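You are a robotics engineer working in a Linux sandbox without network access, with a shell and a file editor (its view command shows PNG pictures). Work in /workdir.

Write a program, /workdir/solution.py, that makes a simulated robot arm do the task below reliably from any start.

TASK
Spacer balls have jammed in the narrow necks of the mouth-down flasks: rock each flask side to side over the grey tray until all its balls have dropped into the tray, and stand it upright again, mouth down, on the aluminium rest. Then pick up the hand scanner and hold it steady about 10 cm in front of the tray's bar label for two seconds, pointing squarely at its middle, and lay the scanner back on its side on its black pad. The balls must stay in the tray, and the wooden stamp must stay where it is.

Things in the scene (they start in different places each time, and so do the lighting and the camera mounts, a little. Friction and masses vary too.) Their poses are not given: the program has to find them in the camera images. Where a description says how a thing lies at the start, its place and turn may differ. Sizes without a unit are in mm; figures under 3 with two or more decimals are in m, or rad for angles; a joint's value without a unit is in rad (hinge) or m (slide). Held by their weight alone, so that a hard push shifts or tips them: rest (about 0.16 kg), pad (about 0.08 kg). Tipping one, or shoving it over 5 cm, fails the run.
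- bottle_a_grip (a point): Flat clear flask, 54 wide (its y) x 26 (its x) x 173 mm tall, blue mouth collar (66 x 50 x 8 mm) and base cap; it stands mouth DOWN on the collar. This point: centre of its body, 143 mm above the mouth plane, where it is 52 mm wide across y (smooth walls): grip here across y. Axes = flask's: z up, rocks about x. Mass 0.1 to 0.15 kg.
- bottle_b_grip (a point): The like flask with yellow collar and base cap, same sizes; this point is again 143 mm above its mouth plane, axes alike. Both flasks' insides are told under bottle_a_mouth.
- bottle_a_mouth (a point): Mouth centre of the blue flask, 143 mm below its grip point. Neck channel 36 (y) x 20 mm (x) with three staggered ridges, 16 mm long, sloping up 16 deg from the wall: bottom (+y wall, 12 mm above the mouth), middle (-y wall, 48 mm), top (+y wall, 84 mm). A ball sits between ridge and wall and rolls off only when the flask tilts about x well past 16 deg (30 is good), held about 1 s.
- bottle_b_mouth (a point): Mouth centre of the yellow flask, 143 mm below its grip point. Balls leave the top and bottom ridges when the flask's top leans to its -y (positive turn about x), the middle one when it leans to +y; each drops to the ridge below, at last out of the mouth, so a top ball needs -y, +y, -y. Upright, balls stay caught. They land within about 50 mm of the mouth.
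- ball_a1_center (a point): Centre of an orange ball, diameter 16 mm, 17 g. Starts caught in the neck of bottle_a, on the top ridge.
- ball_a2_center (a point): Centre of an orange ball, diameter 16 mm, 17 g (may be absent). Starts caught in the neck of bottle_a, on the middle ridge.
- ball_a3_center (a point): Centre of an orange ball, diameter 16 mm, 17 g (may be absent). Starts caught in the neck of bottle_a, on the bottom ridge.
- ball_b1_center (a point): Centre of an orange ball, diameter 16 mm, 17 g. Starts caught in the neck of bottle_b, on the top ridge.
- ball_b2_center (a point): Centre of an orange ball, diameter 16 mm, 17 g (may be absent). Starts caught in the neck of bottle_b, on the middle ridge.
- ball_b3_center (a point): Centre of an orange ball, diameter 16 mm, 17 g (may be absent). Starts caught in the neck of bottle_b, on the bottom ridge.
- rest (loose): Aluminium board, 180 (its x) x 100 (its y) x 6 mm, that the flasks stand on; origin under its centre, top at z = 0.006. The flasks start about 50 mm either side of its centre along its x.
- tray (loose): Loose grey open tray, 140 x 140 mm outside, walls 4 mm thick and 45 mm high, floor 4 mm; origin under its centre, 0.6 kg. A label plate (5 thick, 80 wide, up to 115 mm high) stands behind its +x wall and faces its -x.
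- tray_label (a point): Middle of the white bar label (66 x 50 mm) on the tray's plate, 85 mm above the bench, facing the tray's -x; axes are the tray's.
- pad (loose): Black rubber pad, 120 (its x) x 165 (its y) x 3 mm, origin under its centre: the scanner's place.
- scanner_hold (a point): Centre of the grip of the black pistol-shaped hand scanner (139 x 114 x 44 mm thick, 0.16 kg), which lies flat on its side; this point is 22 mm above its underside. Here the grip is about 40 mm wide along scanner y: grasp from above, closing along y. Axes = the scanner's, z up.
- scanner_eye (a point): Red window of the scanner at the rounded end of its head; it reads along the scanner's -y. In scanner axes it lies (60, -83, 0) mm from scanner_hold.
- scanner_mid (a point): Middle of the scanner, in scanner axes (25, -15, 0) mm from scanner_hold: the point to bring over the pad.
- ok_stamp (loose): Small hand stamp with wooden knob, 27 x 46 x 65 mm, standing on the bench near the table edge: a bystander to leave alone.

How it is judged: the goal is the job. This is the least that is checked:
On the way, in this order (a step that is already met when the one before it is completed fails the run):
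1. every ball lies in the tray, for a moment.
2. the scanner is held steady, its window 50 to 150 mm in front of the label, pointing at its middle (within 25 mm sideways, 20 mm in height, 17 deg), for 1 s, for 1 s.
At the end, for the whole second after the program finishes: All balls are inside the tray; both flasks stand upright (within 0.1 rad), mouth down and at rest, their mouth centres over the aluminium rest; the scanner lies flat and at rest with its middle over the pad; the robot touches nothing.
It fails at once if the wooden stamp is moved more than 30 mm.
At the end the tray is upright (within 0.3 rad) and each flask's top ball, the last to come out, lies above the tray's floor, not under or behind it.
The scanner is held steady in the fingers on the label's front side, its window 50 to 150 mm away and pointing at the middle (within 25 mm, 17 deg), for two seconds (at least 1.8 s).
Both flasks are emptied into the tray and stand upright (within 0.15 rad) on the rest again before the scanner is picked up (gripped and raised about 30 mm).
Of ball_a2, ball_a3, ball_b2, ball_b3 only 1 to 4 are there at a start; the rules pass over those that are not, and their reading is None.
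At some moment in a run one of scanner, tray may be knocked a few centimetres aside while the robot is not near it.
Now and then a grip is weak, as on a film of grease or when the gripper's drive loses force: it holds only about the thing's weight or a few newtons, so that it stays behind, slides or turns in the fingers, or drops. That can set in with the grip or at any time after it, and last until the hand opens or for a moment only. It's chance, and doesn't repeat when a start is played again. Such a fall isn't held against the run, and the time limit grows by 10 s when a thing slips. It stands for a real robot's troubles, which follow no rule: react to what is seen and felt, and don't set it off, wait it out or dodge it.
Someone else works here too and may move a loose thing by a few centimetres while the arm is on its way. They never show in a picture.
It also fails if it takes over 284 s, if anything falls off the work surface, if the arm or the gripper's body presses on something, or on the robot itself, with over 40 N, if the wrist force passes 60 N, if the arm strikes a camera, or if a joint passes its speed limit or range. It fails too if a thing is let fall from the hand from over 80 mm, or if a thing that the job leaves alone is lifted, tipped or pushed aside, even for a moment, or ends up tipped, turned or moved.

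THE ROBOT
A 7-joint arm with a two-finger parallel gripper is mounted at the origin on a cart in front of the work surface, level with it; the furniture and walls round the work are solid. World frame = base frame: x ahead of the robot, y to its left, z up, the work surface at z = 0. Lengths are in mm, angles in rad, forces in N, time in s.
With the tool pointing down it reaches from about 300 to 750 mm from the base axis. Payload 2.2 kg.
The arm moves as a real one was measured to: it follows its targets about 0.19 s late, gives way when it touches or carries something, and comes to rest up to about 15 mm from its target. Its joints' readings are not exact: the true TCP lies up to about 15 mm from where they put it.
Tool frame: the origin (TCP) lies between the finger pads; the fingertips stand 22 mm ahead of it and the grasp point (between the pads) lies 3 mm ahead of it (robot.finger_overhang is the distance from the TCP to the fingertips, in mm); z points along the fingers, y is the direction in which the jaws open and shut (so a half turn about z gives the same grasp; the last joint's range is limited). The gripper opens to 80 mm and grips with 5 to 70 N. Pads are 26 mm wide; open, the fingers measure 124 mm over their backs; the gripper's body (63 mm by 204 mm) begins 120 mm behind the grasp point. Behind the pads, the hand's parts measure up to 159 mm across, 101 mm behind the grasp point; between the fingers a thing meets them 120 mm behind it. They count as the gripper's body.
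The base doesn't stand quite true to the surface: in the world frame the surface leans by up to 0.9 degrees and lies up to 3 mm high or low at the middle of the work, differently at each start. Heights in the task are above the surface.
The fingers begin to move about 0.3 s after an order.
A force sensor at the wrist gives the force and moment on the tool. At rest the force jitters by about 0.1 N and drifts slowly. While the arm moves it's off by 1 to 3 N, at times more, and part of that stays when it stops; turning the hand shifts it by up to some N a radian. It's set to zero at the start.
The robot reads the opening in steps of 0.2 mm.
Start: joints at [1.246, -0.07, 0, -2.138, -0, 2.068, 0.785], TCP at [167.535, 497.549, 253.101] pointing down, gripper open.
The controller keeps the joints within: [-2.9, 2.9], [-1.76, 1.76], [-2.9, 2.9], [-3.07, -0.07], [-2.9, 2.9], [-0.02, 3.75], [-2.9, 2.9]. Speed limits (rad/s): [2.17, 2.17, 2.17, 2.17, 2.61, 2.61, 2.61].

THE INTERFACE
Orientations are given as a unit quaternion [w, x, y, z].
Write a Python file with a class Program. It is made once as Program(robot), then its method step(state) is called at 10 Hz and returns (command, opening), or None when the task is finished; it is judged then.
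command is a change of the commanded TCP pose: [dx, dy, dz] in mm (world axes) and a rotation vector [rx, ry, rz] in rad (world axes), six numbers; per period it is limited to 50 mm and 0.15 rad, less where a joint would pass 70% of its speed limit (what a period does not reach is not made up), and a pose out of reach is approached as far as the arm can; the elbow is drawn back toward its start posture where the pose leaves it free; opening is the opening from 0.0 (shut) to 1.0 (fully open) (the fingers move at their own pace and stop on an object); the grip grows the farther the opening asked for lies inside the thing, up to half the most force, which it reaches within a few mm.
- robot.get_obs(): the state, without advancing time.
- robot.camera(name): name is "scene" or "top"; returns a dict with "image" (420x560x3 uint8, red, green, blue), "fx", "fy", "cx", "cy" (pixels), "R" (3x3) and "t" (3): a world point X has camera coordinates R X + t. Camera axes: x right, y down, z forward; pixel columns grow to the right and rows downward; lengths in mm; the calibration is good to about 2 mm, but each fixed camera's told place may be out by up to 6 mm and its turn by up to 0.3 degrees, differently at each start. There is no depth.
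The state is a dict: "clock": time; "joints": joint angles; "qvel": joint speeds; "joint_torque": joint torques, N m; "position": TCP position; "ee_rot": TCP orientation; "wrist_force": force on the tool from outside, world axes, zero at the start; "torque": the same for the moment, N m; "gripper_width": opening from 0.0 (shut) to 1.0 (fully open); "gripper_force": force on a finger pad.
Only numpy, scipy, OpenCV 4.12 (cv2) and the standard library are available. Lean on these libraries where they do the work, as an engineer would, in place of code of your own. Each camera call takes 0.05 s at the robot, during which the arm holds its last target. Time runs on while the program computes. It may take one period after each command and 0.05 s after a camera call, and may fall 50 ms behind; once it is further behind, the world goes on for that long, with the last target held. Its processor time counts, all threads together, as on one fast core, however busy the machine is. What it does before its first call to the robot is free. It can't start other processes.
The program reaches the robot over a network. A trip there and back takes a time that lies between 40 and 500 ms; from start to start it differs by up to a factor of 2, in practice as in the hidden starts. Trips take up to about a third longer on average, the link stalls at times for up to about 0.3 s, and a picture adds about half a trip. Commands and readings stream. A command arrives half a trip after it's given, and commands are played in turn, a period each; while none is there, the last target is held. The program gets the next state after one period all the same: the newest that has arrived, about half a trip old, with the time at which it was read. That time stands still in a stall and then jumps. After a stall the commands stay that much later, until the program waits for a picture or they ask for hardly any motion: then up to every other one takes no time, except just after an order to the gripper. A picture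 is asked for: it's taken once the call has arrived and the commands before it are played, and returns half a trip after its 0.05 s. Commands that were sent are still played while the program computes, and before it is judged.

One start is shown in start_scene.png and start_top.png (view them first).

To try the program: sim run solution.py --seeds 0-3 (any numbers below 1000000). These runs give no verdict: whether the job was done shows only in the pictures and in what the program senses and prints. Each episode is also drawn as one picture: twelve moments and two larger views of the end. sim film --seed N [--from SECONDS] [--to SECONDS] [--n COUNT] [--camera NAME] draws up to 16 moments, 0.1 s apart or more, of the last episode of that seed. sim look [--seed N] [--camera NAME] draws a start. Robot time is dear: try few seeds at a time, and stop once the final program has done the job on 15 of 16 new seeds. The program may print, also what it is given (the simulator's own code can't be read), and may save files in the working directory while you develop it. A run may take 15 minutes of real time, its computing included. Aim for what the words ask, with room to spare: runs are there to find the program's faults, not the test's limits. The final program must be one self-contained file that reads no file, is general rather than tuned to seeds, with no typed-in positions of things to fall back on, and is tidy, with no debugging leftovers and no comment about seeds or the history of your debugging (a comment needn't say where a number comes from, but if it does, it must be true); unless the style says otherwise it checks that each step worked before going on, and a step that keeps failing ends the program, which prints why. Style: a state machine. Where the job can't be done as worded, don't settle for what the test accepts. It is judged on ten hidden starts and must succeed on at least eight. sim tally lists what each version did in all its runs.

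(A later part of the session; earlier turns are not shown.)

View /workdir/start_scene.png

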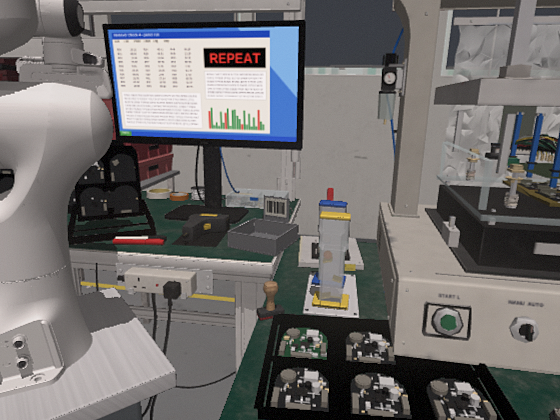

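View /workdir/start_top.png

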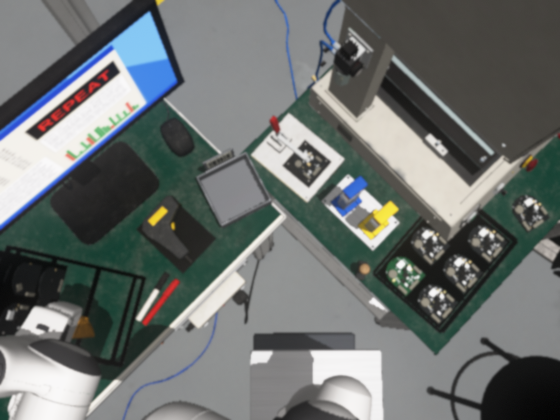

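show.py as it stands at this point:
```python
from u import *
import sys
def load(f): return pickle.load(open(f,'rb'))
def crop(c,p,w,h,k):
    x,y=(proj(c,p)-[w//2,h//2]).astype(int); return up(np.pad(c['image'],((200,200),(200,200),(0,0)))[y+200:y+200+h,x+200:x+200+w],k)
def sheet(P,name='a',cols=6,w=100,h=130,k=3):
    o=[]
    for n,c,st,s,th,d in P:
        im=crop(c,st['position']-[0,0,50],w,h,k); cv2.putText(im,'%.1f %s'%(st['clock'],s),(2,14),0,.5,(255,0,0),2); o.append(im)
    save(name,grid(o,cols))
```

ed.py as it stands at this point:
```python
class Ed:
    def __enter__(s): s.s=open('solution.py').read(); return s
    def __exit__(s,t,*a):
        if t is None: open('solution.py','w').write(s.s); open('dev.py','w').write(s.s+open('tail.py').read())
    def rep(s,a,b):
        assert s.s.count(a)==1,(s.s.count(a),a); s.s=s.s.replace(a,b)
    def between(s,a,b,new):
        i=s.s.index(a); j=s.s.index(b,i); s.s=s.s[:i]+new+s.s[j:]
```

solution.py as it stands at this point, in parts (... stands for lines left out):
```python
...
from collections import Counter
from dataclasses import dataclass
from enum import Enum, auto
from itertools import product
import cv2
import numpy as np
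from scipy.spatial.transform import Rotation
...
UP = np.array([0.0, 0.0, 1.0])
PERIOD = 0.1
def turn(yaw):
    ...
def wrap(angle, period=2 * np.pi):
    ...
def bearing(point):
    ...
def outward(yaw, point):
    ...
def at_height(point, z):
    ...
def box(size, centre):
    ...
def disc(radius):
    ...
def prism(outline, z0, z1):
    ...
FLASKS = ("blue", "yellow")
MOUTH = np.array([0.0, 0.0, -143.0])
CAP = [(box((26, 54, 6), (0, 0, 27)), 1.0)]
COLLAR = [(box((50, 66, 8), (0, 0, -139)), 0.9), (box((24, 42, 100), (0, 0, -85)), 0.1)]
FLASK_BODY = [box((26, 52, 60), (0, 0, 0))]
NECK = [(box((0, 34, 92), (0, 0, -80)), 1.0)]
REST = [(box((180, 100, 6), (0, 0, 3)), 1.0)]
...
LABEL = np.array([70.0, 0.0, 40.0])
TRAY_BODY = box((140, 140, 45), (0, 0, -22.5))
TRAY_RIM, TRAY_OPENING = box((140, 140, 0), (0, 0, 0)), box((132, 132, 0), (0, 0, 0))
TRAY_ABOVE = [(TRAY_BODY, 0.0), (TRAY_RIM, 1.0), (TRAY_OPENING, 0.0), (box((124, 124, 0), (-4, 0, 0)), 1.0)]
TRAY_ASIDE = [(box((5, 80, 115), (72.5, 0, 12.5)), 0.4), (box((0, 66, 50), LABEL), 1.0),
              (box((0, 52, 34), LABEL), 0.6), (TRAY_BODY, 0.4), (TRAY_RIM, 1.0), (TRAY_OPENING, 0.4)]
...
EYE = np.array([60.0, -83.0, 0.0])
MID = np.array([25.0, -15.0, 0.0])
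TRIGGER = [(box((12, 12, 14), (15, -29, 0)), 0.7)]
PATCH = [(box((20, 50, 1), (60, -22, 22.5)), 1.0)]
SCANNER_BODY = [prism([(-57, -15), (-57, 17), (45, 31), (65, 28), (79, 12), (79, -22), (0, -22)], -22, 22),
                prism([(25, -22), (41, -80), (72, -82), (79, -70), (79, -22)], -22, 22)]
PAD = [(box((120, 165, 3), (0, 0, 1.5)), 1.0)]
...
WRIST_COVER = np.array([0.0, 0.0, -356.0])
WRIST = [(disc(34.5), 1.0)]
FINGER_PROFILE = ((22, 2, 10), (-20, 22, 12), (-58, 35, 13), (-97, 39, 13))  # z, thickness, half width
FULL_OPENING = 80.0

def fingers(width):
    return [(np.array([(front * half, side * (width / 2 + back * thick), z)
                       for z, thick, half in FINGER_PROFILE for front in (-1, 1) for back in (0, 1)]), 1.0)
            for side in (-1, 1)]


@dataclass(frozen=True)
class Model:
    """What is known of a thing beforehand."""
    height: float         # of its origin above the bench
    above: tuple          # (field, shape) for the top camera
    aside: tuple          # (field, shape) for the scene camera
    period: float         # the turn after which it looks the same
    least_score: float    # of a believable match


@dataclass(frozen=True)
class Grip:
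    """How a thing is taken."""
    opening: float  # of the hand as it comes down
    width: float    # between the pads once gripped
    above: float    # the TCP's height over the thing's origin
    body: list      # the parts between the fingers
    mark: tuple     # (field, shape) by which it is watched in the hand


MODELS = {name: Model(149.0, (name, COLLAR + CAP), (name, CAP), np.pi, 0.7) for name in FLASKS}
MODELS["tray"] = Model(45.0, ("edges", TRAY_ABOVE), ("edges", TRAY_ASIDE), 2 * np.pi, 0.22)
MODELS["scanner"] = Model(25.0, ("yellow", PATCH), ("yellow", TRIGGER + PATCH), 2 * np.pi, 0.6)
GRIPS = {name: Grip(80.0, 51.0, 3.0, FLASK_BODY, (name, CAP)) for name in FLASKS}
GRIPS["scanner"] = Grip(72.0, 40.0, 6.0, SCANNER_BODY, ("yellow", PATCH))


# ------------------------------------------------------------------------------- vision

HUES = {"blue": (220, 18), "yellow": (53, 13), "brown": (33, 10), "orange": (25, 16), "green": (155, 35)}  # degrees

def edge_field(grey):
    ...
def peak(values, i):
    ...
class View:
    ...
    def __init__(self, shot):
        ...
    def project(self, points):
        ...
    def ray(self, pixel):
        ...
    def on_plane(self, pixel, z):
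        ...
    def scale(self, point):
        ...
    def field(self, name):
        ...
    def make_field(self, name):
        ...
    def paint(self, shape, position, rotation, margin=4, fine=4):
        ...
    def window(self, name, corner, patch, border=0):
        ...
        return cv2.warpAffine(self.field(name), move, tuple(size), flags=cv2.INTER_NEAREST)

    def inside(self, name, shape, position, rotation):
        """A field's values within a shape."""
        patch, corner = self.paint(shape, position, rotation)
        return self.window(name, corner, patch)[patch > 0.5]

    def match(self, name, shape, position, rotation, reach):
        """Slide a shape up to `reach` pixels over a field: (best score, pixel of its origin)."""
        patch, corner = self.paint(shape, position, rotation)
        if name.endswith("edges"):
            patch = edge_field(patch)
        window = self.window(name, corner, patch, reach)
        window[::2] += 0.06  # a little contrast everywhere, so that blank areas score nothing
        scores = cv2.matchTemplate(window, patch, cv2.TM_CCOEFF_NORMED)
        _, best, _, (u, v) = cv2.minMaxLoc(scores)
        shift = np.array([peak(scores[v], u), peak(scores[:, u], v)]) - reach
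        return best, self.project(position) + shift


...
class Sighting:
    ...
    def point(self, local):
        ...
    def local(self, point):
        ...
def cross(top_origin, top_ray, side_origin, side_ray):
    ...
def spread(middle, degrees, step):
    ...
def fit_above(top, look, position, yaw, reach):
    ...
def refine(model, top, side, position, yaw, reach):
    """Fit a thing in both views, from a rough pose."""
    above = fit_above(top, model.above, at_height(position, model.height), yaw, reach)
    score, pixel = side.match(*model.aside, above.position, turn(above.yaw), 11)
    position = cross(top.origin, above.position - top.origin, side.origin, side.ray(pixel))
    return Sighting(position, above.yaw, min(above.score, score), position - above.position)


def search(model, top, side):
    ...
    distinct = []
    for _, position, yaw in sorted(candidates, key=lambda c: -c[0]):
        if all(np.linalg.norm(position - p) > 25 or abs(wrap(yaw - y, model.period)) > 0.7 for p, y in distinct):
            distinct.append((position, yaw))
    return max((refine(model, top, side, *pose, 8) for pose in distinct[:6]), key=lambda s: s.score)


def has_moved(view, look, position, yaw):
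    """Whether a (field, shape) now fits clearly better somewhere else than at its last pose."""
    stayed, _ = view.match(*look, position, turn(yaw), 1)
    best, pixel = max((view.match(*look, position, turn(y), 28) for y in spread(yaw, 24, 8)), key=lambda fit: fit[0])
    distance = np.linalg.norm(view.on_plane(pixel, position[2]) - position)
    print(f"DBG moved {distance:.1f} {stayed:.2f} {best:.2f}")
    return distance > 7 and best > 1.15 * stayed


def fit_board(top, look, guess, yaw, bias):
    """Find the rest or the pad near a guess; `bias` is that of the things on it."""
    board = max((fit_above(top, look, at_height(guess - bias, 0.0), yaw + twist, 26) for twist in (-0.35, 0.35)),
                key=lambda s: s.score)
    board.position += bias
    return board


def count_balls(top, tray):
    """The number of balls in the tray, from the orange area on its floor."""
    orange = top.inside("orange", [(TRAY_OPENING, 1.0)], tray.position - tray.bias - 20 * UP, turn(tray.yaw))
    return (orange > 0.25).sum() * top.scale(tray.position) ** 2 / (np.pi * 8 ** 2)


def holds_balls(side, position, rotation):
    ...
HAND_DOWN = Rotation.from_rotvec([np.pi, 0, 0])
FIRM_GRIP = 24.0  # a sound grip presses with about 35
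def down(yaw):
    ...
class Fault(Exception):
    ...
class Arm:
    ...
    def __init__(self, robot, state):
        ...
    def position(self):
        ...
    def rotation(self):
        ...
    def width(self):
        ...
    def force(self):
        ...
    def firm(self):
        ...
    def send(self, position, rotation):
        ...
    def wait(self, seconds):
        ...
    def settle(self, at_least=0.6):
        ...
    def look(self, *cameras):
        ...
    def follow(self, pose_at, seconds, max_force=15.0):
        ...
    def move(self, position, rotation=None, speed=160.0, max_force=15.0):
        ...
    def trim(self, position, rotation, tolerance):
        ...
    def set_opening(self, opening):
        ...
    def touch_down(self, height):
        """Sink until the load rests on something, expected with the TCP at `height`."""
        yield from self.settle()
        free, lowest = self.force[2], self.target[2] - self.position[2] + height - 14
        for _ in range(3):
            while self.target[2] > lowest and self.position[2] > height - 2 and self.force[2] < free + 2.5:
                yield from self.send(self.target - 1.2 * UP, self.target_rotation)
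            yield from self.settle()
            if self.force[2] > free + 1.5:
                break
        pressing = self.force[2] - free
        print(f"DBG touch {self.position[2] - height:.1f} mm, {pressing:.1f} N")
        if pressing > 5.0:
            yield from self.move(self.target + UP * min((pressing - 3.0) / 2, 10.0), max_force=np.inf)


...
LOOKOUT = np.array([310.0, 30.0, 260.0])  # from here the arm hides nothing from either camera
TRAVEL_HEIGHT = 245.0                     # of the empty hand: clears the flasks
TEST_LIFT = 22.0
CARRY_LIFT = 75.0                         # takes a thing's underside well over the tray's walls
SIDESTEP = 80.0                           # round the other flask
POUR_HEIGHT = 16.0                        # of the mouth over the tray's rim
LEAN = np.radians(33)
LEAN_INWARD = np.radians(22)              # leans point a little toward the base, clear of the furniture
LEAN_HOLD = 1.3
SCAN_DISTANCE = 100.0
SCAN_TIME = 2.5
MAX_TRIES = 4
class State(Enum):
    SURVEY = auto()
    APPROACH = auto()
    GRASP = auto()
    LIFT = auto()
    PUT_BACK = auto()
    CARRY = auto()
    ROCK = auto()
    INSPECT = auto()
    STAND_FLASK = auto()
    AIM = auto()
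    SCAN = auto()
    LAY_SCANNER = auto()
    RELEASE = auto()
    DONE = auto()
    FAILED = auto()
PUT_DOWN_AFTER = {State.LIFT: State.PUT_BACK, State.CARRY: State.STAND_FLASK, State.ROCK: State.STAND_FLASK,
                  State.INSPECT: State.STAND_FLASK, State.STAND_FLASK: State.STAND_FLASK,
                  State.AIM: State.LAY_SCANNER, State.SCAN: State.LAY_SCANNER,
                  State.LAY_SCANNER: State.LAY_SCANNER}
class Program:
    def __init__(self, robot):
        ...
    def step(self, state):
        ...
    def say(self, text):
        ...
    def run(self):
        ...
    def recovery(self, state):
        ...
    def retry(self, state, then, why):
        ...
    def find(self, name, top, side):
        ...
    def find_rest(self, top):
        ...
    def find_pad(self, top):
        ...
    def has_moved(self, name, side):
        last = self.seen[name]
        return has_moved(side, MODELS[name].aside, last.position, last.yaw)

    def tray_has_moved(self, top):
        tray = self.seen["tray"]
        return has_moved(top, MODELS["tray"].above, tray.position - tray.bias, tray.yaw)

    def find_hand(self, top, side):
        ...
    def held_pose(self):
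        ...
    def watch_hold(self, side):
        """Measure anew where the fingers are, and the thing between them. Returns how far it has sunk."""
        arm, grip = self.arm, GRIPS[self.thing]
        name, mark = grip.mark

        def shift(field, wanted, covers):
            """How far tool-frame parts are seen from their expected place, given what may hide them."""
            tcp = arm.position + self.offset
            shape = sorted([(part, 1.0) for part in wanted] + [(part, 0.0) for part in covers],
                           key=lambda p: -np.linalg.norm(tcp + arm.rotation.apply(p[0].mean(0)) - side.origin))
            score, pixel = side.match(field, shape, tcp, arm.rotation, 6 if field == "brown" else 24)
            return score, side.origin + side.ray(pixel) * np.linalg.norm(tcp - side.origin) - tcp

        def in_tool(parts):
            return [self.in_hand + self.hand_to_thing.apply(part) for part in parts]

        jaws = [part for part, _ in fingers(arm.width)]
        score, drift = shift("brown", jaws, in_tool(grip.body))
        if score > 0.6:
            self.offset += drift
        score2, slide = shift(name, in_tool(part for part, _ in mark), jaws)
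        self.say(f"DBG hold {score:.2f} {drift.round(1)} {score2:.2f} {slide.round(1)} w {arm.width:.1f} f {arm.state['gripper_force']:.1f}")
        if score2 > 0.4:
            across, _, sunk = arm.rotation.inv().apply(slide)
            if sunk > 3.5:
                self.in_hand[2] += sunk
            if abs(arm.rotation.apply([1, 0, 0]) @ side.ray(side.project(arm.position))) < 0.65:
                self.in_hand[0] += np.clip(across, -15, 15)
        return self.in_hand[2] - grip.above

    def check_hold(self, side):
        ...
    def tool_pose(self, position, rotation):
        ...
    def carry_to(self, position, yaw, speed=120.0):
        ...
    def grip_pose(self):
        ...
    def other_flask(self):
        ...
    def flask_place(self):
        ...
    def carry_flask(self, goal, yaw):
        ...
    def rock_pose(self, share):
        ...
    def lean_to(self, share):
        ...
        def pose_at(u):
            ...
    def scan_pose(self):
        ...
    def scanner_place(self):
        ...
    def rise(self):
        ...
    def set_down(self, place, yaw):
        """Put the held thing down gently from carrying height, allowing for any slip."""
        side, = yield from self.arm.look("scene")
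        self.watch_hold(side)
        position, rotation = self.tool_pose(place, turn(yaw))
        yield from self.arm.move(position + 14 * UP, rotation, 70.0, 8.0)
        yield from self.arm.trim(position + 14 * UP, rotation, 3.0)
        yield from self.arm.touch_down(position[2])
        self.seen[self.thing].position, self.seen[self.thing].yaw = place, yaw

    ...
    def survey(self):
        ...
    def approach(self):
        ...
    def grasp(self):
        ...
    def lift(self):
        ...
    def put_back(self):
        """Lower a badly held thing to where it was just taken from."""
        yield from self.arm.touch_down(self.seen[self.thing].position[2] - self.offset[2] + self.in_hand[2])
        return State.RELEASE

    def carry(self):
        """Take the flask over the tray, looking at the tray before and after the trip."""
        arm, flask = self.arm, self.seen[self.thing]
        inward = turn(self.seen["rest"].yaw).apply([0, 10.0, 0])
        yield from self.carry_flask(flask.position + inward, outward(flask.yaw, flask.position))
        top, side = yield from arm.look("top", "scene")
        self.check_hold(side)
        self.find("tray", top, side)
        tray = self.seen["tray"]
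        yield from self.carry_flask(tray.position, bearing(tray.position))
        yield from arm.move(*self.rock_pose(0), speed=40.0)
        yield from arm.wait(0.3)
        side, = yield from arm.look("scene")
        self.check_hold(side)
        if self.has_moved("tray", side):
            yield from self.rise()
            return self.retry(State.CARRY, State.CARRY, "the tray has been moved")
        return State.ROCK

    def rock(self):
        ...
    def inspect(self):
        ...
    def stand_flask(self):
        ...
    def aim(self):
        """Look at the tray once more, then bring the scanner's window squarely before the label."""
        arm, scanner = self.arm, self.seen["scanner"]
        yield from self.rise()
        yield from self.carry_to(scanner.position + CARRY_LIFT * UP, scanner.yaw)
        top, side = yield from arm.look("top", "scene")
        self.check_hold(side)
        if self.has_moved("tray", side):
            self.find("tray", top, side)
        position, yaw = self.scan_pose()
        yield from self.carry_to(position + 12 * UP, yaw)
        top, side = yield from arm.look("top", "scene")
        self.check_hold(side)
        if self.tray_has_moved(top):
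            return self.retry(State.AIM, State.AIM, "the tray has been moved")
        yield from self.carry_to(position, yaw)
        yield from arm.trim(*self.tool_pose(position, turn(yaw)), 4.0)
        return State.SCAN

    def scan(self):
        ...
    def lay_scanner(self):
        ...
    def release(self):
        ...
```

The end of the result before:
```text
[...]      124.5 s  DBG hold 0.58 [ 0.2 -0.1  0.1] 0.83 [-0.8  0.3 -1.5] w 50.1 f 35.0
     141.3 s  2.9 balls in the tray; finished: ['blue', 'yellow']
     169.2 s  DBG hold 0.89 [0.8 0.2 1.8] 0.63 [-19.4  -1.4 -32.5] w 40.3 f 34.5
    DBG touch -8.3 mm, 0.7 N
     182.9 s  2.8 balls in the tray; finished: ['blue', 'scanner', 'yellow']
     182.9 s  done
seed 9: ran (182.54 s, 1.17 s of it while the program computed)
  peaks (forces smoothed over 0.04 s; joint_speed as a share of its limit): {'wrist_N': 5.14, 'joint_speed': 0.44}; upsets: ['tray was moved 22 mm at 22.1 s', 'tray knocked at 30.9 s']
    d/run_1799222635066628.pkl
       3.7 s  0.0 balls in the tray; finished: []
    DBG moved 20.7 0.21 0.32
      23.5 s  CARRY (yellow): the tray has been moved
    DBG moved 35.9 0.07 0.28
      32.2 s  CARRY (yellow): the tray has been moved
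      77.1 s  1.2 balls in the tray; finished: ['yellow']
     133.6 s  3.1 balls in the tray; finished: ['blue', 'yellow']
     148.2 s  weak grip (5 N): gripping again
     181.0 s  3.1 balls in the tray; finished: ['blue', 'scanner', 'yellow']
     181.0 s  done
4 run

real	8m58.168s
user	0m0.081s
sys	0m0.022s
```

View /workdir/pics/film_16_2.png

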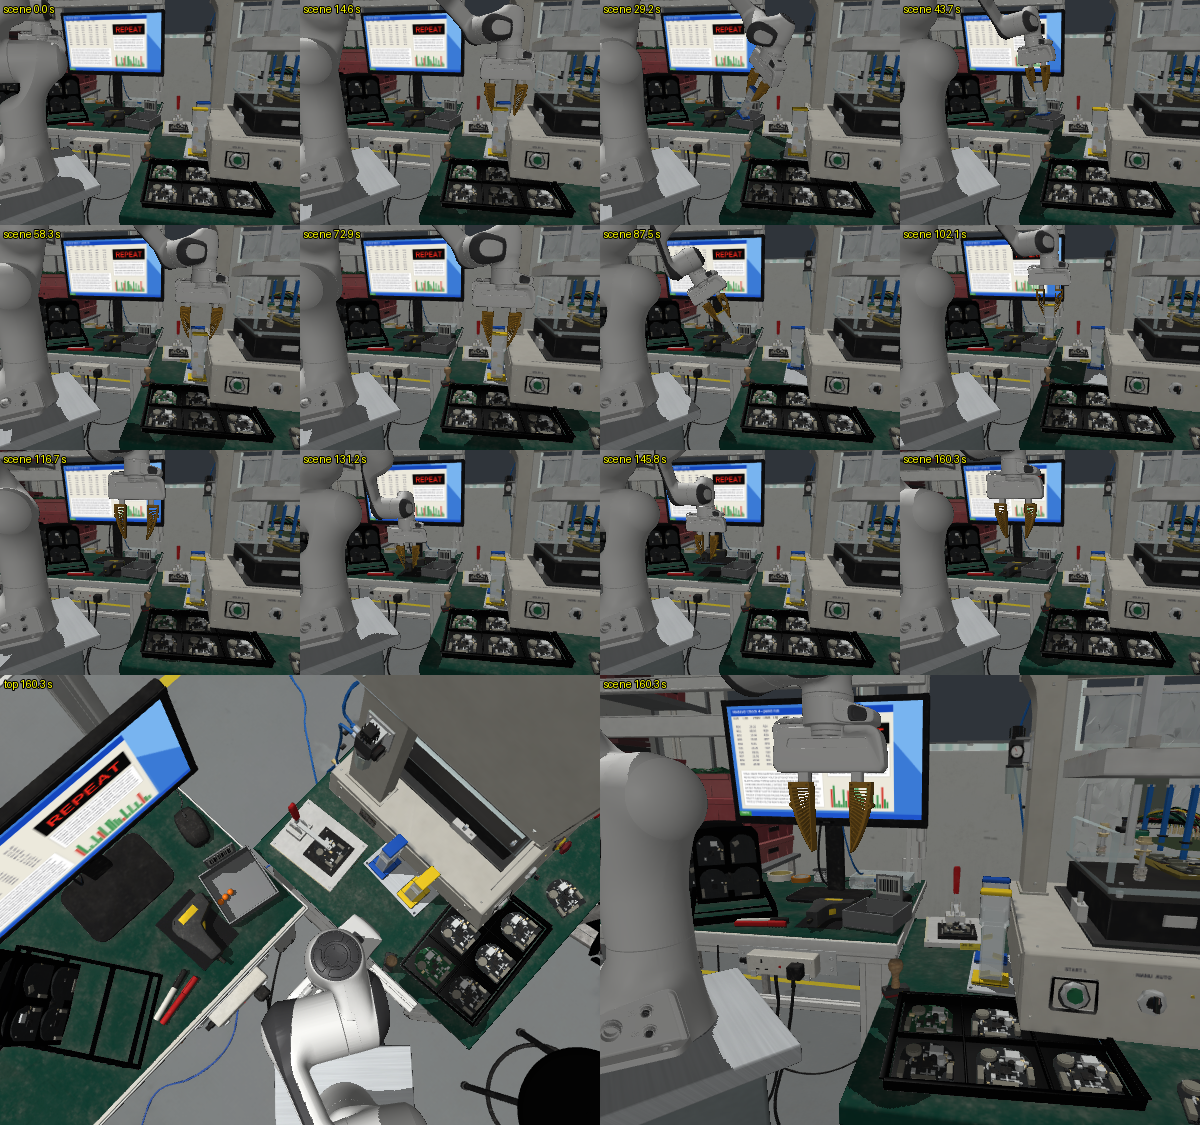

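```bash
cd /workdir; python3 - <<'E'
from show import *
import solution as S
L,P=load('d/run_1799222634504736.pkl');o=[]
for t in (61,117.5,135,138):
    p=min([p for p in P if p[0]=='top'],key=lambda p:abs(p[2]['clock']-t)); c=p[1]; tr=p[5]['seen']['tray']; o.append(crop(c,tr[0],110,110,4))
    print(p[2]['clock'],tr)
p=min([p for p in P if p[0]=='scene'],key=lambda p:abs(p[2]['clock']-138));o.append(crop(p[1],tr[0],110,110,4))
L,P=load('d/run_1799222635489083.pkl')
for p in [p for p in P if p[0]=='scene'][-5:]:
    o.append(crop(p[1],p[2]['position'] if p[3]!='survey' else p[5]['seen']['scanner'][0],110,110,4))
save('a',grid(o,5))
for st,t,s,op in L[::2]:
  if 164<st['clock']<177: print(round(st['clock'],2),s,st['position'].round(),st['wrist_force'].round(1),st['torque'].round(3),round(st['gripper_force'],1),round(st['gripper_width']*80,1))
E
grep -A200 'seed 8: ran' log_6-9.txt | grep -B100 'seed 9: ran' | tail -22
```

View /workdir/pics/a.png

```text
60.325 (array([549.40954102, 212.52671227,  51.516664  ]), np.float64(0.29249419768896867))
116.7583 (array([549.27680565, 212.57911001,  51.6849361 ]), np.float64(0.2917371129469764))
133.3 (array([549.30573179, 212.57626144,  51.6519316 ]), np.float64(0.2917520204364684))
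137.3167 (array([549.30573179, 212.57626144,  51.6519316 ]), np.float64(0.2917520204364684))
164.04 scan [517. 150.  97.] [ 1.   0.4 -2.2] [-0.109 -0.111  0.027] 34.5 40.3
164.35 scan [517. 150.  97.] [ 1.   0.5 -2.1] [-0.112 -0.108  0.017] 34.5 40.3
164.55 scan [517. 150.  97.] [ 0.8  0.3 -1.9] [-0.118 -0.116  0.018] 34.5 40.3
164.72 scan [517. 151.  97.] [ 1.   0.3 -2. ] [-0.117 -0.099  0.016] 34.5 40.3
165.64 lay_scanner [517. 151.  97.] [ 1.   0.2 -2.1] [-0.115 -0.111  0.016] 34.5 40.3
165.85 lay_scanner [517. 151.  97.] [ 0.9  0.2 -1.9] [-0.113 -0.098  0.023] 34.5 40.3
166.03 lay_scanner [517. 151.  97.] [ 1.1  0.3 -2.2] [-0.122 -0.098  0.018] 34.5 40.3
166.25 lay_scanner [518. 151.  99.] [ 0.6 -0.8 -1.7] [-0.121 -0.112  0.022] 34.5 40.3
166.44 lay_scanner [517. 152. 101.] [ 0.9 -0.2 -1.2] [-0.166 -0.11   0.012] 34.5 40.3
166.63 lay_scanner [515. 158. 102.] [ 1.2  0.1 -1.4] [-0.161 -0.132  0.022] 34.5 40.3
166.83 lay_scanner [506. 171. 102.] [ 1.3 -0.2 -0.8] [-0.152 -0.118  0.012] 34.5 40.3
167.04 lay_scanner [491. 189. 102.] [ 0.4 -0.6 -1.7] [-0.132 -0.113  0.019] 34.5 40.3
167.24 lay_scanner [473. 209. 103.] [ 0.6  0.2 -1.8] [-0.094 -0.087 -0.001] 34.5 40.3
167.44 lay_scanner [454. 229. 103.] [ 0.8  0.1 -2.5] [-0.106 -0.086  0.001] 34.5 40.3
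167.65 lay_scanner [433. 251. 104.] [-0.4  0.1 -2.4] [-0.079 -0.059  0.005] 34.5 40.3
167.85 lay_scanner [414. 271. 104.] [-0.7 -1.1 -2.2] [-0.048 -0.037  0.003] 34.5 40.3
168.03 lay_scanner [398. 288. 104.] [-0.1  1.2 -2.5] [-0.005 -0.007 -0.034] 34.5 40.3
168.22 lay_scanner [385. 302. 105.] [-1.4  0.6 -2.4] [-0.013 -0.006  0.002] 34.5 40.3
168.44 lay_scanner [373. 314. 105.] [-0.2 -0.1 -1.9] [ 0.016  0.013 -0.005] 34.5 40.3
168.63 lay_scanner [367. 321. 105.] [ 0.   1.2 -1.4] [ 0.024  0.023 -0.021] 34.5 40.3
169.21 lay_scanner [366. 323. 105.] [ 0.3 -0.2 -1.7] [0.005 0.003 0.01 ] 34.5 40.3
169.41 lay_scanner [366. 323. 105.] [ 0.1 -0.1 -1.7] [ 0.002 -0.002 -0.001] 34.5 40.3
169.61 lay_scanner [365. 323. 104.] [ 0.2  0.  -0.9] [ 0.01  -0.012  0.002] 34.5 40.3
169.8 lay_scanner [364. 321. 100.] [ 0.3  0.2 -1.6] [-0.003 -0.008 -0.01 ] 34.5 40.3
170.02 lay_scanner [361. 320.  87.] [ 0.  -0.2 -1.3] [-0.021  0.034  0.001] 34.5 40.3
170.22 lay_scanner [361. 319.  79.] [ 0.2  0.2 -2. ] [-0.002  0.004 -0.002] 34.5 40.3
170.4 lay_scanner [361. 319.  79.] [-0.   0.2 -1.4] [-0.006  0.004 -0.017] 34.5 40.3
170.61 lay_scanner [361. 319.  79.] [-0.1  0.3 -1.5] [-0.008  0.009  0.   ] 34.5 40.3
170.81 lay_scanner [361. 319.  79.] [-0.   0.4 -1.7] [-0.003  0.009 -0.005] 34.5 40.3
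170.97 lay_scanner [362. 320.  79.] [-0.6  0.  -1.9] [-0.02   0.038  0.008] 34.5 40.3
171.21 lay_scanner [366. 322.  81.] [-0.   0.4 -2.4] [ 0.009  0.03  -0.002] 34.5 40.3
171.41 lay_scanner [366. 323.  81.] [-0.3  0.4 -2.2] [-0.001  0.058 -0.008] 34.5 40.3
171.61 lay_scanner [366. 323.  81.] [-0.6  0.3 -1.9] [-0.011  0.052 -0.009] 34.5 40.3
171.82 lay_scanner [366. 323.  81.] [-0.7  0.4 -2.2] [-0.008  0.045 -0.008] 34.5 40.3
172.02 lay_scanner [366. 323.  81.] [-0.6  0.6 -2.4] [-0.021  0.058 -0.008] 34.5 40.3
172.2 lay_scanner [366. 323.  81.] [-0.3  0.3 -2.3] [-0.005  0.05  -0.013] 34.5 40.3
172.38 lay_scanner [366. 323.  81.] [-0.5  0.3 -2.3] [-0.005  0.051 -0.014] 34.5 40.3
172.6 lay_scanner [367. 323.  81.] [-0.7  0.4 -2.1] [-0.001  0.061 -0.011] 34.5 40.3
172.8 lay_scanner [367. 323.  81.] [-0.7  0.3 -2. ] [-0.014  0.062 -0.009] 34.5 40.3
172.98 lay_scanner [367. 323.  81.] [-0.1  0.5 -1.9] [-0.01   0.054 -0.007] 34.5 40.3
173.22 lay_scanner [367. 323.  79.] [-0.2  0.3 -1.8] [-0.014  0.057  0.006] 34.5 40.3
173.38 lay_scanner [367. 323.  77.] [-0.4  0.4 -2. ] [-0.018  0.069  0.006] 34.5 40.3
173.62 lay_scanner [367. 323.  74.] [ 0.   0.3 -1.7] [-0.015  0.059 -0.002] 34.5 40.3
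173.78 lay_scanner [367. 323.  72.] [ 0.2  0.4 -1.7] [-0.022  0.061 -0.006] 34.5 40.3
174.0 lay_scanner [367. 323.  70.] [-0.6  0.2 -1.4] [-0.     0.065 -0.01 ] 34.5 40.3
174.22 lay_scanner [367. 323.  67.] [-0.4  0.7 -1.9] [-0.004  0.061 -0.01 ] 34.5 40.3
174.38 lay_scanner [367. 323.  65.] [ 0.   0.4 -1.4] [-0.014  0.064 -0.009] 34.5 40.3
174.61 lay_scanner [367. 323.  62.] [-0.   0.6 -1.5] [-0.013  0.067 -0.016] 34.5 40.3
174.81 lay_scanner [367. 323.  60.] [-0.4  0.1 -2. ] [-0.005  0.06   0.   ] 34.5 40.3
175.01 lay_scanner [367. 323.  59.] [ 0.   0.5 -1.7] [-0.017  0.064 -0.003] 34.5 40.3
175.21 lay_scanner [367. 323.  59.] [-0.   0.4 -1.8] [-0.013  0.07   0.001] 34.5 40.3
175.4 lay_scanner [367. 323.  59.] [ 0.1  0.3 -1.6] [-0.013  0.063 -0.005] 34.5 40.3
175.6 lay_scanner [367. 323.  59.] [-0.   0.4 -1.7] [-0.011  0.064 -0.01 ] 34.5 40.3
175.82 lay_scanner [367. 323.  59.] [ 0.   0.4 -1.7] [-0.017  0.07  -0.003] 34.5 40.3
176.0 lay_scanner [367. 323.  59.] [ 0.1  0.4 -1.7] [-0.008  0.067 -0.008] 34.5 40.3
176.21 lay_scanner [367. 323.  59.] [-0.1  0.5 -1.5] [-0.015  0.056  0.002] 34.5 40.3
176.39 lay_scanner [367. 323.  59.] [-0.   0.4 -1.6] [-0.012  0.061 -0.01 ] 34.5 40.3
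176.62 lay_scanner [367. 323.  59.] [-0.1  0.4 -1.6] [-0.018  0.07  -0.012] 34.5 40.3
176.82 release [367. 323.  59.] [-0.   0.3 -1.6] [-0.017  0.065 -0.01 ] 34.5 40.3
176.98 release [367. 323.  59.] [-0.1  0.4 -1.7] [-0.005  0.07  -0.007] 34.5 40.3
    DBG red 0.008
     129.8 s  DBG hold 0.87 [ 1.5 -0.5  3.4] 0.90 [ 0.2 -0.8 -2.1] w 50.1 f 35.0
    DBG touch 0.4 mm, 4.4 N
     141.3 s  DBG blue [512. -63. 150.] 41 0.88 | yellow [ 436. -125.  152.] 42 0.87 | tray [561. 279.  44.] 38 0.41 | scanner [384. 352.  24.] 54 0.81 | rest [ 479. -103.    2.] 41 0.39 | pad [413. 332.  -1.] 137 0.42
     141.3 s  2.9 balls in the tray; finished: ['blue', 'yellow']
     145.2 s  DBG hand 0.63 0.89 offset [-3.1  5.2 -5.8]
    DBG moved 1.3 0.81 0.81
    DBG moved 1.0 0.82 0.82
     152.0 s  DBG in hand [0.7 0.  5.8] w 40.3 F [-0.4  0.6 -0. ]
     153.7 s  DBG hold 0.91 [ 0.2 -0.5 -1.3] 0.66 [ 0.8 -0.2  0.4] w 40.3 f 34.5
     155.8 s  DBG hold 0.91 [-0.3  0.2  0.3] 0.68 [ 0.5 -0.3 -0.4] w 40.3 f 34.5
    DBG moved 0.2 0.41 0.41
     159.2 s  DBG hold 0.95 [-0.  -0.  -0.1] 0.83 [-7.   5.1  0.8] w 40.3 f 34.5
    DBG moved 1.0 0.34 0.34
     165.6 s  DBG hold 0.94 [-0.2  0.1 -0.1] 0.85 [-0.4  0.5  0.6] w 40.3 f 34.5
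    DBG moved 0.6 0.38 0.37
     169.2 s  DBG hold 0.89 [0.8 0.2 1.8] 0.63 [-19.4  -1.4 -32.5] w 40.3 f 34.5
    DBG touch -8.3 mm, 0.7 N
     182.9 s  DBG blue [512. -63. 150.] 41 0.88 | yellow [ 436. -125.  152.] 41 0.87 | tray [560. 279.  44.] 38 0.42 | scanner [364. 321.  24.] 49 0.82 | rest [ 480. -103.    2.] 41 0.40 | pad [409. 331.  -1.] 137 0.45
     182.9 s  2.8 balls in the tray; finished: ['blue', 'scanner', 'yellow']
     182.9 s  done
seed 9: ran (182.54 s, 1.17 s of it while the program computed)
```

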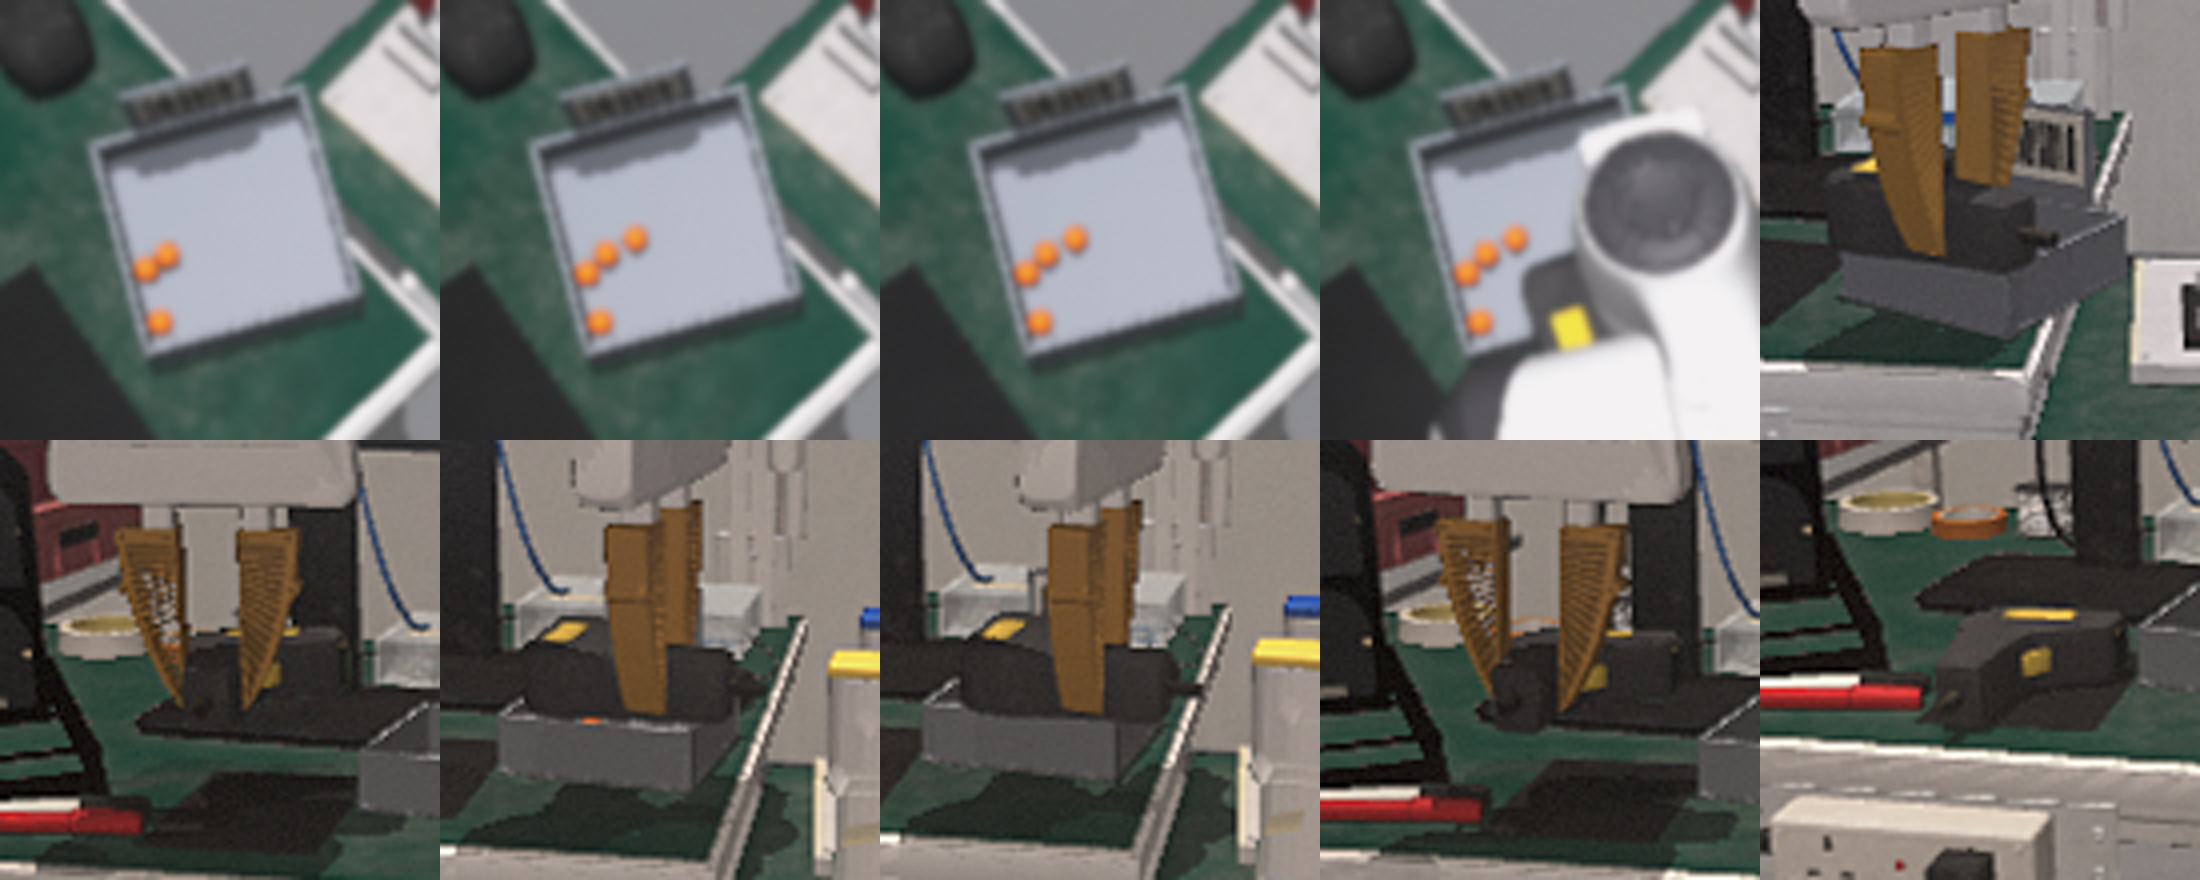

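```bash
cd /workdir; python3 - <<'E'
from ed import Ed
with Ed() as e:
    e.between("def has_moved(view","def fit_board",'''def has_moved(before, now, look, position, yaw):
    """Whether a thing's own picture from one view is found elsewhere in a later one."""
    name, shape = look
    mask, corner = before.paint([(part, 1.0) for part, _ in shape], position, turn(yaw))
    patch = before.window(name, corner, mask)
    patch[mask < 0.05] = 0
    score, shift = now.slide(name, patch, corner, 28)
    distance = np.linalg.norm(now.on_plane(now.project(position) + shift, position[2]) - position)
    print(f"DBG moved {distance:.1f} {score:.2f} {shift.round(1)}")
    return distance > 7


''')
    e.between('''    def match(self''','''@dataclass
class Sighting''','''    def slide(self, name, patch, corner, reach):
        """Slide a patch up to `reach` pixels over a field: (best score, its shift)."""
        window = self.window(name, corner, patch, reach)
        window[::2] += 0.06  # a little contrast everywhere, so that blank areas score nothing
        scores = cv2.matchTemplate(window, patch, cv2.TM_CCOEFF_NORMED)
        _, best, _, (u, v) = cv2.minMaxLoc(scores)
        return best, np.array([peak(scores[v], u), peak(scores[:, u], v)]) - reach

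    def match(self, name, shape, position, rotation, reach):
        """Look for a shape near a pose: (best score, pixel of its origin)."""
        patch, corner = self.paint(shape, position, rotation)
        score, shift = self.slide(name, edge_field(patch) if name.endswith("edges") else patch, corner, reach)
        return score, self.project(position) + shift


''')
    e.rep("estimate\n\n    def point","estimate\n    top: View = None         # the pictures it was found in\n    side: View = None\n\n    def point")
    e.rep("position - above.position)","position - above.position, top, side)")
    e.rep("has_moved(side, MODELS[name].aside","has_moved(last.side, side, MODELS[name].aside")
    e.rep('has_moved(top, MODELS["tray"].above','has_moved(tray.top, top, MODELS["tray"].above')
    e.rep("return (orange > 0.25).sum()","return (orange > max(0.2, 0.45 * orange.max())).sum()")
    e.rep('''        if self.has_moved("tray", side):
            self.find("tray", top, side)
''','''        if self.has_moved("tray", side) or self.tray_has_moved(top):
            self.find("tray", top, side)
''')
    e.rep("        yield from self.arm.touch_down(position[2])\n","        yield from self.arm.touch_down(place[2] - self.offset[2] + GRIPS[self.thing].above)\n")
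    e.rep("self.arm.touch_down(self.seen[self.thing].position[2] - self.offset[2] + self.in_hand[2])","self.arm.touch_down(self.grip_pose()[0][2])")
    e.rep("Sink until the load rests on something, expected with the TCP at `height`.","Sink until the load rests on something, at the lowest with the TCP at about `height`.")
    e.rep('SCANNER_BODY, ("yellow", PATCH))','SCANNER_BODY, ("yellow", TRIGGER + PATCH))')
    e.rep("score2, slide = shift(name, in_tool(part for part, _ in mark), jaws)","""facing = self.held_pose()[1].inv().apply(side.ray(side.project(arm.position)))
        shown = [part for part, _ in (mark if facing[1] > -0.4 else mark[-1:])]  # the trigger may face away
        score2, slide = shift(name, in_tool(shown), jaws)""")
E
cat > t4.py <<'E'
from show import *
import io,contextlib,sys
from solution import *
import solution
for f in sorted(glob.glob('d/run*'))[1:]:
    L,P=load(f);print(f)
    p=Program(None);top=None
    for n,c,st,s,th,d in P:
        v=View(c)
        if n=='top': top=v;tt=st['clock'];continue
        hastop=abs(st['clock']-tt)<.01
        b=io.StringIO()
        with contextlib.redirect_stdout(b):
          if s=='survey':
            for k in MODELS:p.find(k,top,v)
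            print('balls %.2f'%count_balls(top,p.seen['tray']))
          elif s=='carry' and hastop: p.find('tray',top,v)
          elif s=='carry': p.has_moved('tray',v)
          elif s in('approach','grasp'): p.has_moved(th,v)
          elif s=='inspect': p.has_moved(FLASKS[1-FLASKS.index(th)],v)
          elif s in('aim','scan'): p.tray_has_moved(top); 
          if th=='scanner' and s in('lift','aim','scan','lay_scanner'):
            p.arm=Arm(None,st);p.thing=th;p.offset=d['offset'].copy();p.in_hand=d['in_hand'].copy();p.hand_to_thing=HAND_DOWN.inv();p.watch_hold(v)
        o=b.getvalue().replace('\n',' ').replace('DBG','')
        if o and not (s in('approach','grasp','inspect') and float(o.split()[1])<2.5): print('  ',round(st['clock']),s,o[:110])
E
python3 t4.py
```

```text
d/run_1799222157968447.pkl
   3 survey balls 0.00 
   25 carry  moved 0.3 0.55 [ 0. -0.] 
   60 survey balls 2.49 
   78 carry  moved 0.2 0.57 [ 0. -0.] 
   114 survey balls 5.03 
   127 lift  127.1 s   hold 0.89 [ 0.4 -0.2 -0.2] 0.74 [ 4.4 -1.3  1.7] w 39.3 f 36.2 
   129 aim  moved 0.0 0.78 [-0. -0.]  129.0 s   hold 0.89 [-0.8  0.  -1. ] 0.76 [ 3.6 -1.6 -0.3] w 39.3 f 36.2 
   133 aim  moved 0.1 0.39 [-0.1 -0. ]  132.7 s   hold 0.91 [ 2.2 -1.5 -0.3] 0.73 [-1.2  1.7  2.4] w 39.3 f 36.2 
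   139 scan  moved 0.1 0.41 [-0. -0.]  138.7 s   hold 0.86 [0.3 0.2 1. ] 0.74 [-1.5  1.7  1.9] w 39.3 f 36.2 
   142 lay_scanner  142.5 s   hold 0.90 [-1.7  0.5 -0.7] 0.73 [ 3.1 -1.3 -0. ] w 39.3 f 36.2 
   156 survey balls 5.03 
d/run_1799222157969484.pkl
   3 survey balls 0.00 
   26 carry  moved 0.0 0.59 [ 0. -0.] 
   61 survey balls 0.96 
   80 carry  moved 0.3 0.56 [0. 0.] 
   117 survey balls 3.02 
   130 lift  130.2 s   hold 0.93 [0.7 0.1 1.3] 0.72 [ 3.  -0.8  2. ] w 40.6 f 34.9 
   132 aim  moved 0.1 0.62 [-0. -0.]  132.1 s   hold 0.90 [-0.7  0.3  0.1] 0.76 [ 2.3 -0.9  0.5] w 40.6 f 34.9 
   135 aim  moved 0.2 0.40 [-0.1 -0. ]  135.4 s   hold 0.94 [ 2.  -1.6 -1. ] 0.83 [-3.4  2.9  2.3] w 40.6 f 34.9 
   141 scan  moved 0.2 0.43 [-0.1  0. ]  141.3 s   hold 0.94 [-0.3 -0.1 -0.8] 0.86 [-1.7  1.9  2.6] w 40.6 f 34.9 
   145 lay_scanner  145.2 s   hold 0.89 [-1.3  1.2  2.8] 0.79 [ 2.3 -1.5 -1.8] w 40.6 f 34.9 
   158 survey balls 2.95 
d/run_1799222158008166.pkl
   3 survey balls 0.00 
   25 carry  moved 19.4 0.27 [2.2 2. ] 
   33 carry  moved 0.3 0.41 [ 0.1 -0. ] 
   69 survey balls 1.81 
   87 carry  moved 0.2 0.42 [0.1 0. ] 
   125 survey balls 3.41 
   138 lift  137.7 s   hold 0.91 [ 0.6 -0.5 -0.7] 0.70 [ 2.3 -0.6  1.4] w 39.9 f 35.3 
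   140 aim  moved 0.1 0.59 [ 0.  -0.1]  139.5 s   hold 0.92 [-1.2  0.4 -0.6] 0.78 [ 2.3 -1.   0.3] w 39.9 f 35.3 
   143 aim  moved 0.4 0.41 [-0.1 -0. ]  142.6 s   hold 0.94 [ 0.7 -0.1  1.2] 0.82 [-4.8  3.7  2. ] w 39.9 f 35.3 
   149 scan  moved 0.4 0.44 [-0.1  0. ]  148.5 s   hold 0.94 [ 0.1 -0.3 -0.7] 0.87 [-2.8  2.5  2.1] w 39.9 f 35.3 
   152 lay_scanner  152.4 s   hold 0.91 [0.3 0.  0.7] 0.79 [ 1.5 -1.2 -2.1] w 39.9 f 35.3 
   165 survey balls 3.38 
d/run_1799222158530647.pkl
   3 survey balls 0.00 
   23 carry  moved 0.1 0.56 [0. 0.] 
   58 survey balls 2.51 
   75 carry  moved 0.2 0.59 [ 0. -0.] 
   111 survey balls 5.08 
   124 lift  124.2 s   hold 0.86 [ 0.2 -0.1 -0.2] 0.80 [ 5.  -2.3  0.1] w 39.3 f 36.0 
   126 aim  moved 0.1 0.71 [ 0. -0.]  126.0 s   hold 0.84 [-0.1  0.1  0.2] 0.75 [ 4.6 -2.4 -1. ] w 39.3 f 36.0 
   130 aim  moved 0.3 0.42 [-0.1 -0.1]  129.8 s   hold 0.94 [ 2.3 -1.9 -0.9] 0.80 [-3.4  3.3  2.6] w 39.3 f 36.0 
   136 scan  moved 0.3 0.43 [-0.1 -0. ]  135.8 s   hold 0.95 [-0.  -0.1 -0.4] 0.82 [-1.8  2.2  2.7] w 39.3 f 36.0 
   140 lay_scanner  139.6 s   hold 0.87 [-0.4  0.4  0.8] 0.79 [ 2.  -1.3 -1.5] w 39.3 f 36.0 
   152 survey balls 5.11 
d/run_1799222634504736.pkl
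   3 survey balls 0.00 
   24 carry  moved 0.1 0.55 [-0. -0.] 
   60 survey balls 2.44 
   80 carry  moved 0.0 0.55 [ 0. -0.] 
   117 survey balls 3.00 
   131 lift  131.4 s   hold 0.88 [ 0.7 -0.3 -0.1] 0.77 [ 4.3 -1.8 -0.4] w 41.8 f 34.1 
   133 aim  moved 0.0 0.78 [-0. -0.]  133.3 s   hold 0.86 [-0.3  0.2  0.3] 0.73 [ 4.1 -2.1 -1.7] w 41.8 f 34.1 
   137 aim  moved 0.2 0.42 [-0.1  0. ]  137.3 s   hold 0.84 [ 3.2 -1.8  0.7] 0.72 [-1.2  0.3 -1.2] w 41.8 f 34.1 
   142 aim  moved 0.0 0.78 [-0. -0.]  141.7 s   hold 0.86 [ 0.  -0.3 -1.1] 0.76 [ 3.1 -1.7 -2. ] w 41.8 f 34.1 
   146 aim  moved 0.1 0.42 [-0.1  0. ]  145.8 s   hold 0.84 [ 2.  -1.   0.9] 0.75 [-0.9 -0.  -1.5] w 41.8 f 34.1 
   150 aim  moved 0.0 0.78 [-0.  0.]  150.2 s   hold 0.86 [-0.1 -0.2 -1.1] 0.79 [ 2.7 -1.6 -2.1] w 41.8 f 34.1 
   154 aim  moved 0.1 0.42 [-0.1  0. ]  154.3 s   hold 0.84 [ 2.  -0.9  1. ] 0.77 [-1.2  0.2 -1.6] w 41.8 f 34.1 
   159 aim  moved 0.0 0.78 [-0.  0.]  158.6 s   hold 0.86 [ 0.  -0.3 -1.3] 0.79 [ 2.3 -1.4 -2.2] w 41.8 f 34.1 
   163 aim  moved 0.1 0.42 [-0.1  0. ]  162.6 s   hold 0.84 [ 2.  -0.8  1.3] 0.77 [-0.7 -0.1 -1.6] w 41.8 f 34.1 
d/run_1799222634947913.pkl
   3 survey balls 0.00 
   21 carry  moved 0.5 0.42 [0.  0.1] 
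   55 survey balls 2.85 
   73 carry  moved 0.2 0.46 [-0.  0.] 
   108 survey balls 5.80 
   120 lift  120.1 s   hold 0.88 [ 0.4 -0.2 -0.2] 0.76 [ 3.2 -1.1  0.5] w 41.5 f 34.1 
   122 aim  moved 0.0 0.71 [ 0. -0.]  121.9 s   hold 0.88 [ 0.5 -0.1  0.3] 0.73 [ 3.1 -1.5 -0.9] w 41.5 f 34.1 
   125 aim  moved 0.2 0.40 [-0.1  0. ]  125.2 s   hold 0.94 [-0.3 -0.5 -2.2] 0.86 [0.  1.2 3.9] w 41.5 f 34.1 
   131 scan  moved 0.2 0.42 [-0.1 -0. ]  131.2 s   hold 0.95 [0.  0.  0.1] 0.87 [-1.6  2.1  3.1] w 41.5 f 34.1 
   135 lay_scanner  135.1 s   hold 0.89 [0.7 0.1 1.9] 0.77 [ 2.7 -1.5 -1.4] w 41.5 f 34.1 
   147 survey balls 5.77 
d/run_1799222635066628.pkl
   3 survey balls 0.00 
   22 carry  moved 19.4 0.33 [-3.  2.] 
   31 carry  moved 34.8 0.22 [-13.   -0.4] 
   40 carry  moved 0.1 0.53 [-0. -0.] 
   76 survey balls 0.91 
   95 carry  moved 0.1 0.55 [-0.  0.] 
   133 survey balls 2.75 
   152 lift  152.3 s   hold 0.88 [ 0.4 -0.1  0.1] 0.77 [ 4.6 -1.1  2.6] w 38.7 f 34.7 
   154 aim  moved 0.0 0.74 [-0. -0.]  154.2 s   hold 0.91 [-0.1  0.2  0.4] 0.69 [ 3.6 -1.4  0.4] w 38.7 f 34.7 
   157 aim  moved 0.2 0.41 [-0.1  0. ]  157.5 s   hold 0.86 [ 2.4 -1.3  0.3] 0.59 [-1.4  1.4  1.9] w 38.7 f 34.7 
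   163 scan  moved 0.2 0.42 [-0.1 -0. ]  163.5 s   hold 0.86 [-0.1 -0.1 -0.4] 0.61 [-1.8  1.9  2.5] w 38.7 f 34.7 
   167 lay_scanner  167.1 s   hold 0.90 [-1.2  0.6  0.4] 0.71 [ 3.8 -1.4  0.5] w 38.7 f 34.7 
   180 survey balls 2.68 
d/run_1799222635489083.pkl
   3 survey balls 0.00 
   22 carry  moved 11.2 0.30 [-0.  -1.1] 
   58 survey balls 1.63 
   61 approach  moved 2.6 0.85 [-0.1  0.4] 
   64 grasp  moved 2.8 0.85 [-0.1  0.4] 
   84 survey balls 1.66 
   87 approach  moved 3.3 0.84 [-0.1  0.5] 
   91 grasp  moved 3.1 0.83 [-0.   0.5] 
   104 carry  moved 0.1 0.43 [-0.  0.] 
   140 survey balls 2.40 
   153 lift  153.2 s   hold 0.91 [ 0.3 -0.4 -0.8] 0.63 [ 2.3 -0.6  1.2] w 40.3 f 34.5 
   155 aim  moved 0.2 0.63 [-0.  -0.1]  155.1 s   hold 0.90 [-0.8  0.2 -0.4] 0.70 [ 1.9 -0.7  0.5] w 40.3 f 34.5 
   158 aim  moved 0.3 0.40 [-0.1 -0. ]  158.5 s   hold 0.94 [ 0.4 -0.3 -0.1] 0.83 [-7.2  5.2  0.7] w 40.3 f 34.5 
   165 scan  moved 0.3 0.41 [-0.1 -0.1]  164.8 s   hold 0.94 [-0.3  0.1 -0.2] 0.85 [-0.4  0.5  0.6] w 40.3 f 34.5 
   169 lay_scanner  168.7 s   hold 0.89 [0.2 0.4 1.8] 0.70 [ 0.6 -1.2 -3.3] w 40.3 f 34.5 
   182 survey balls 2.43
```

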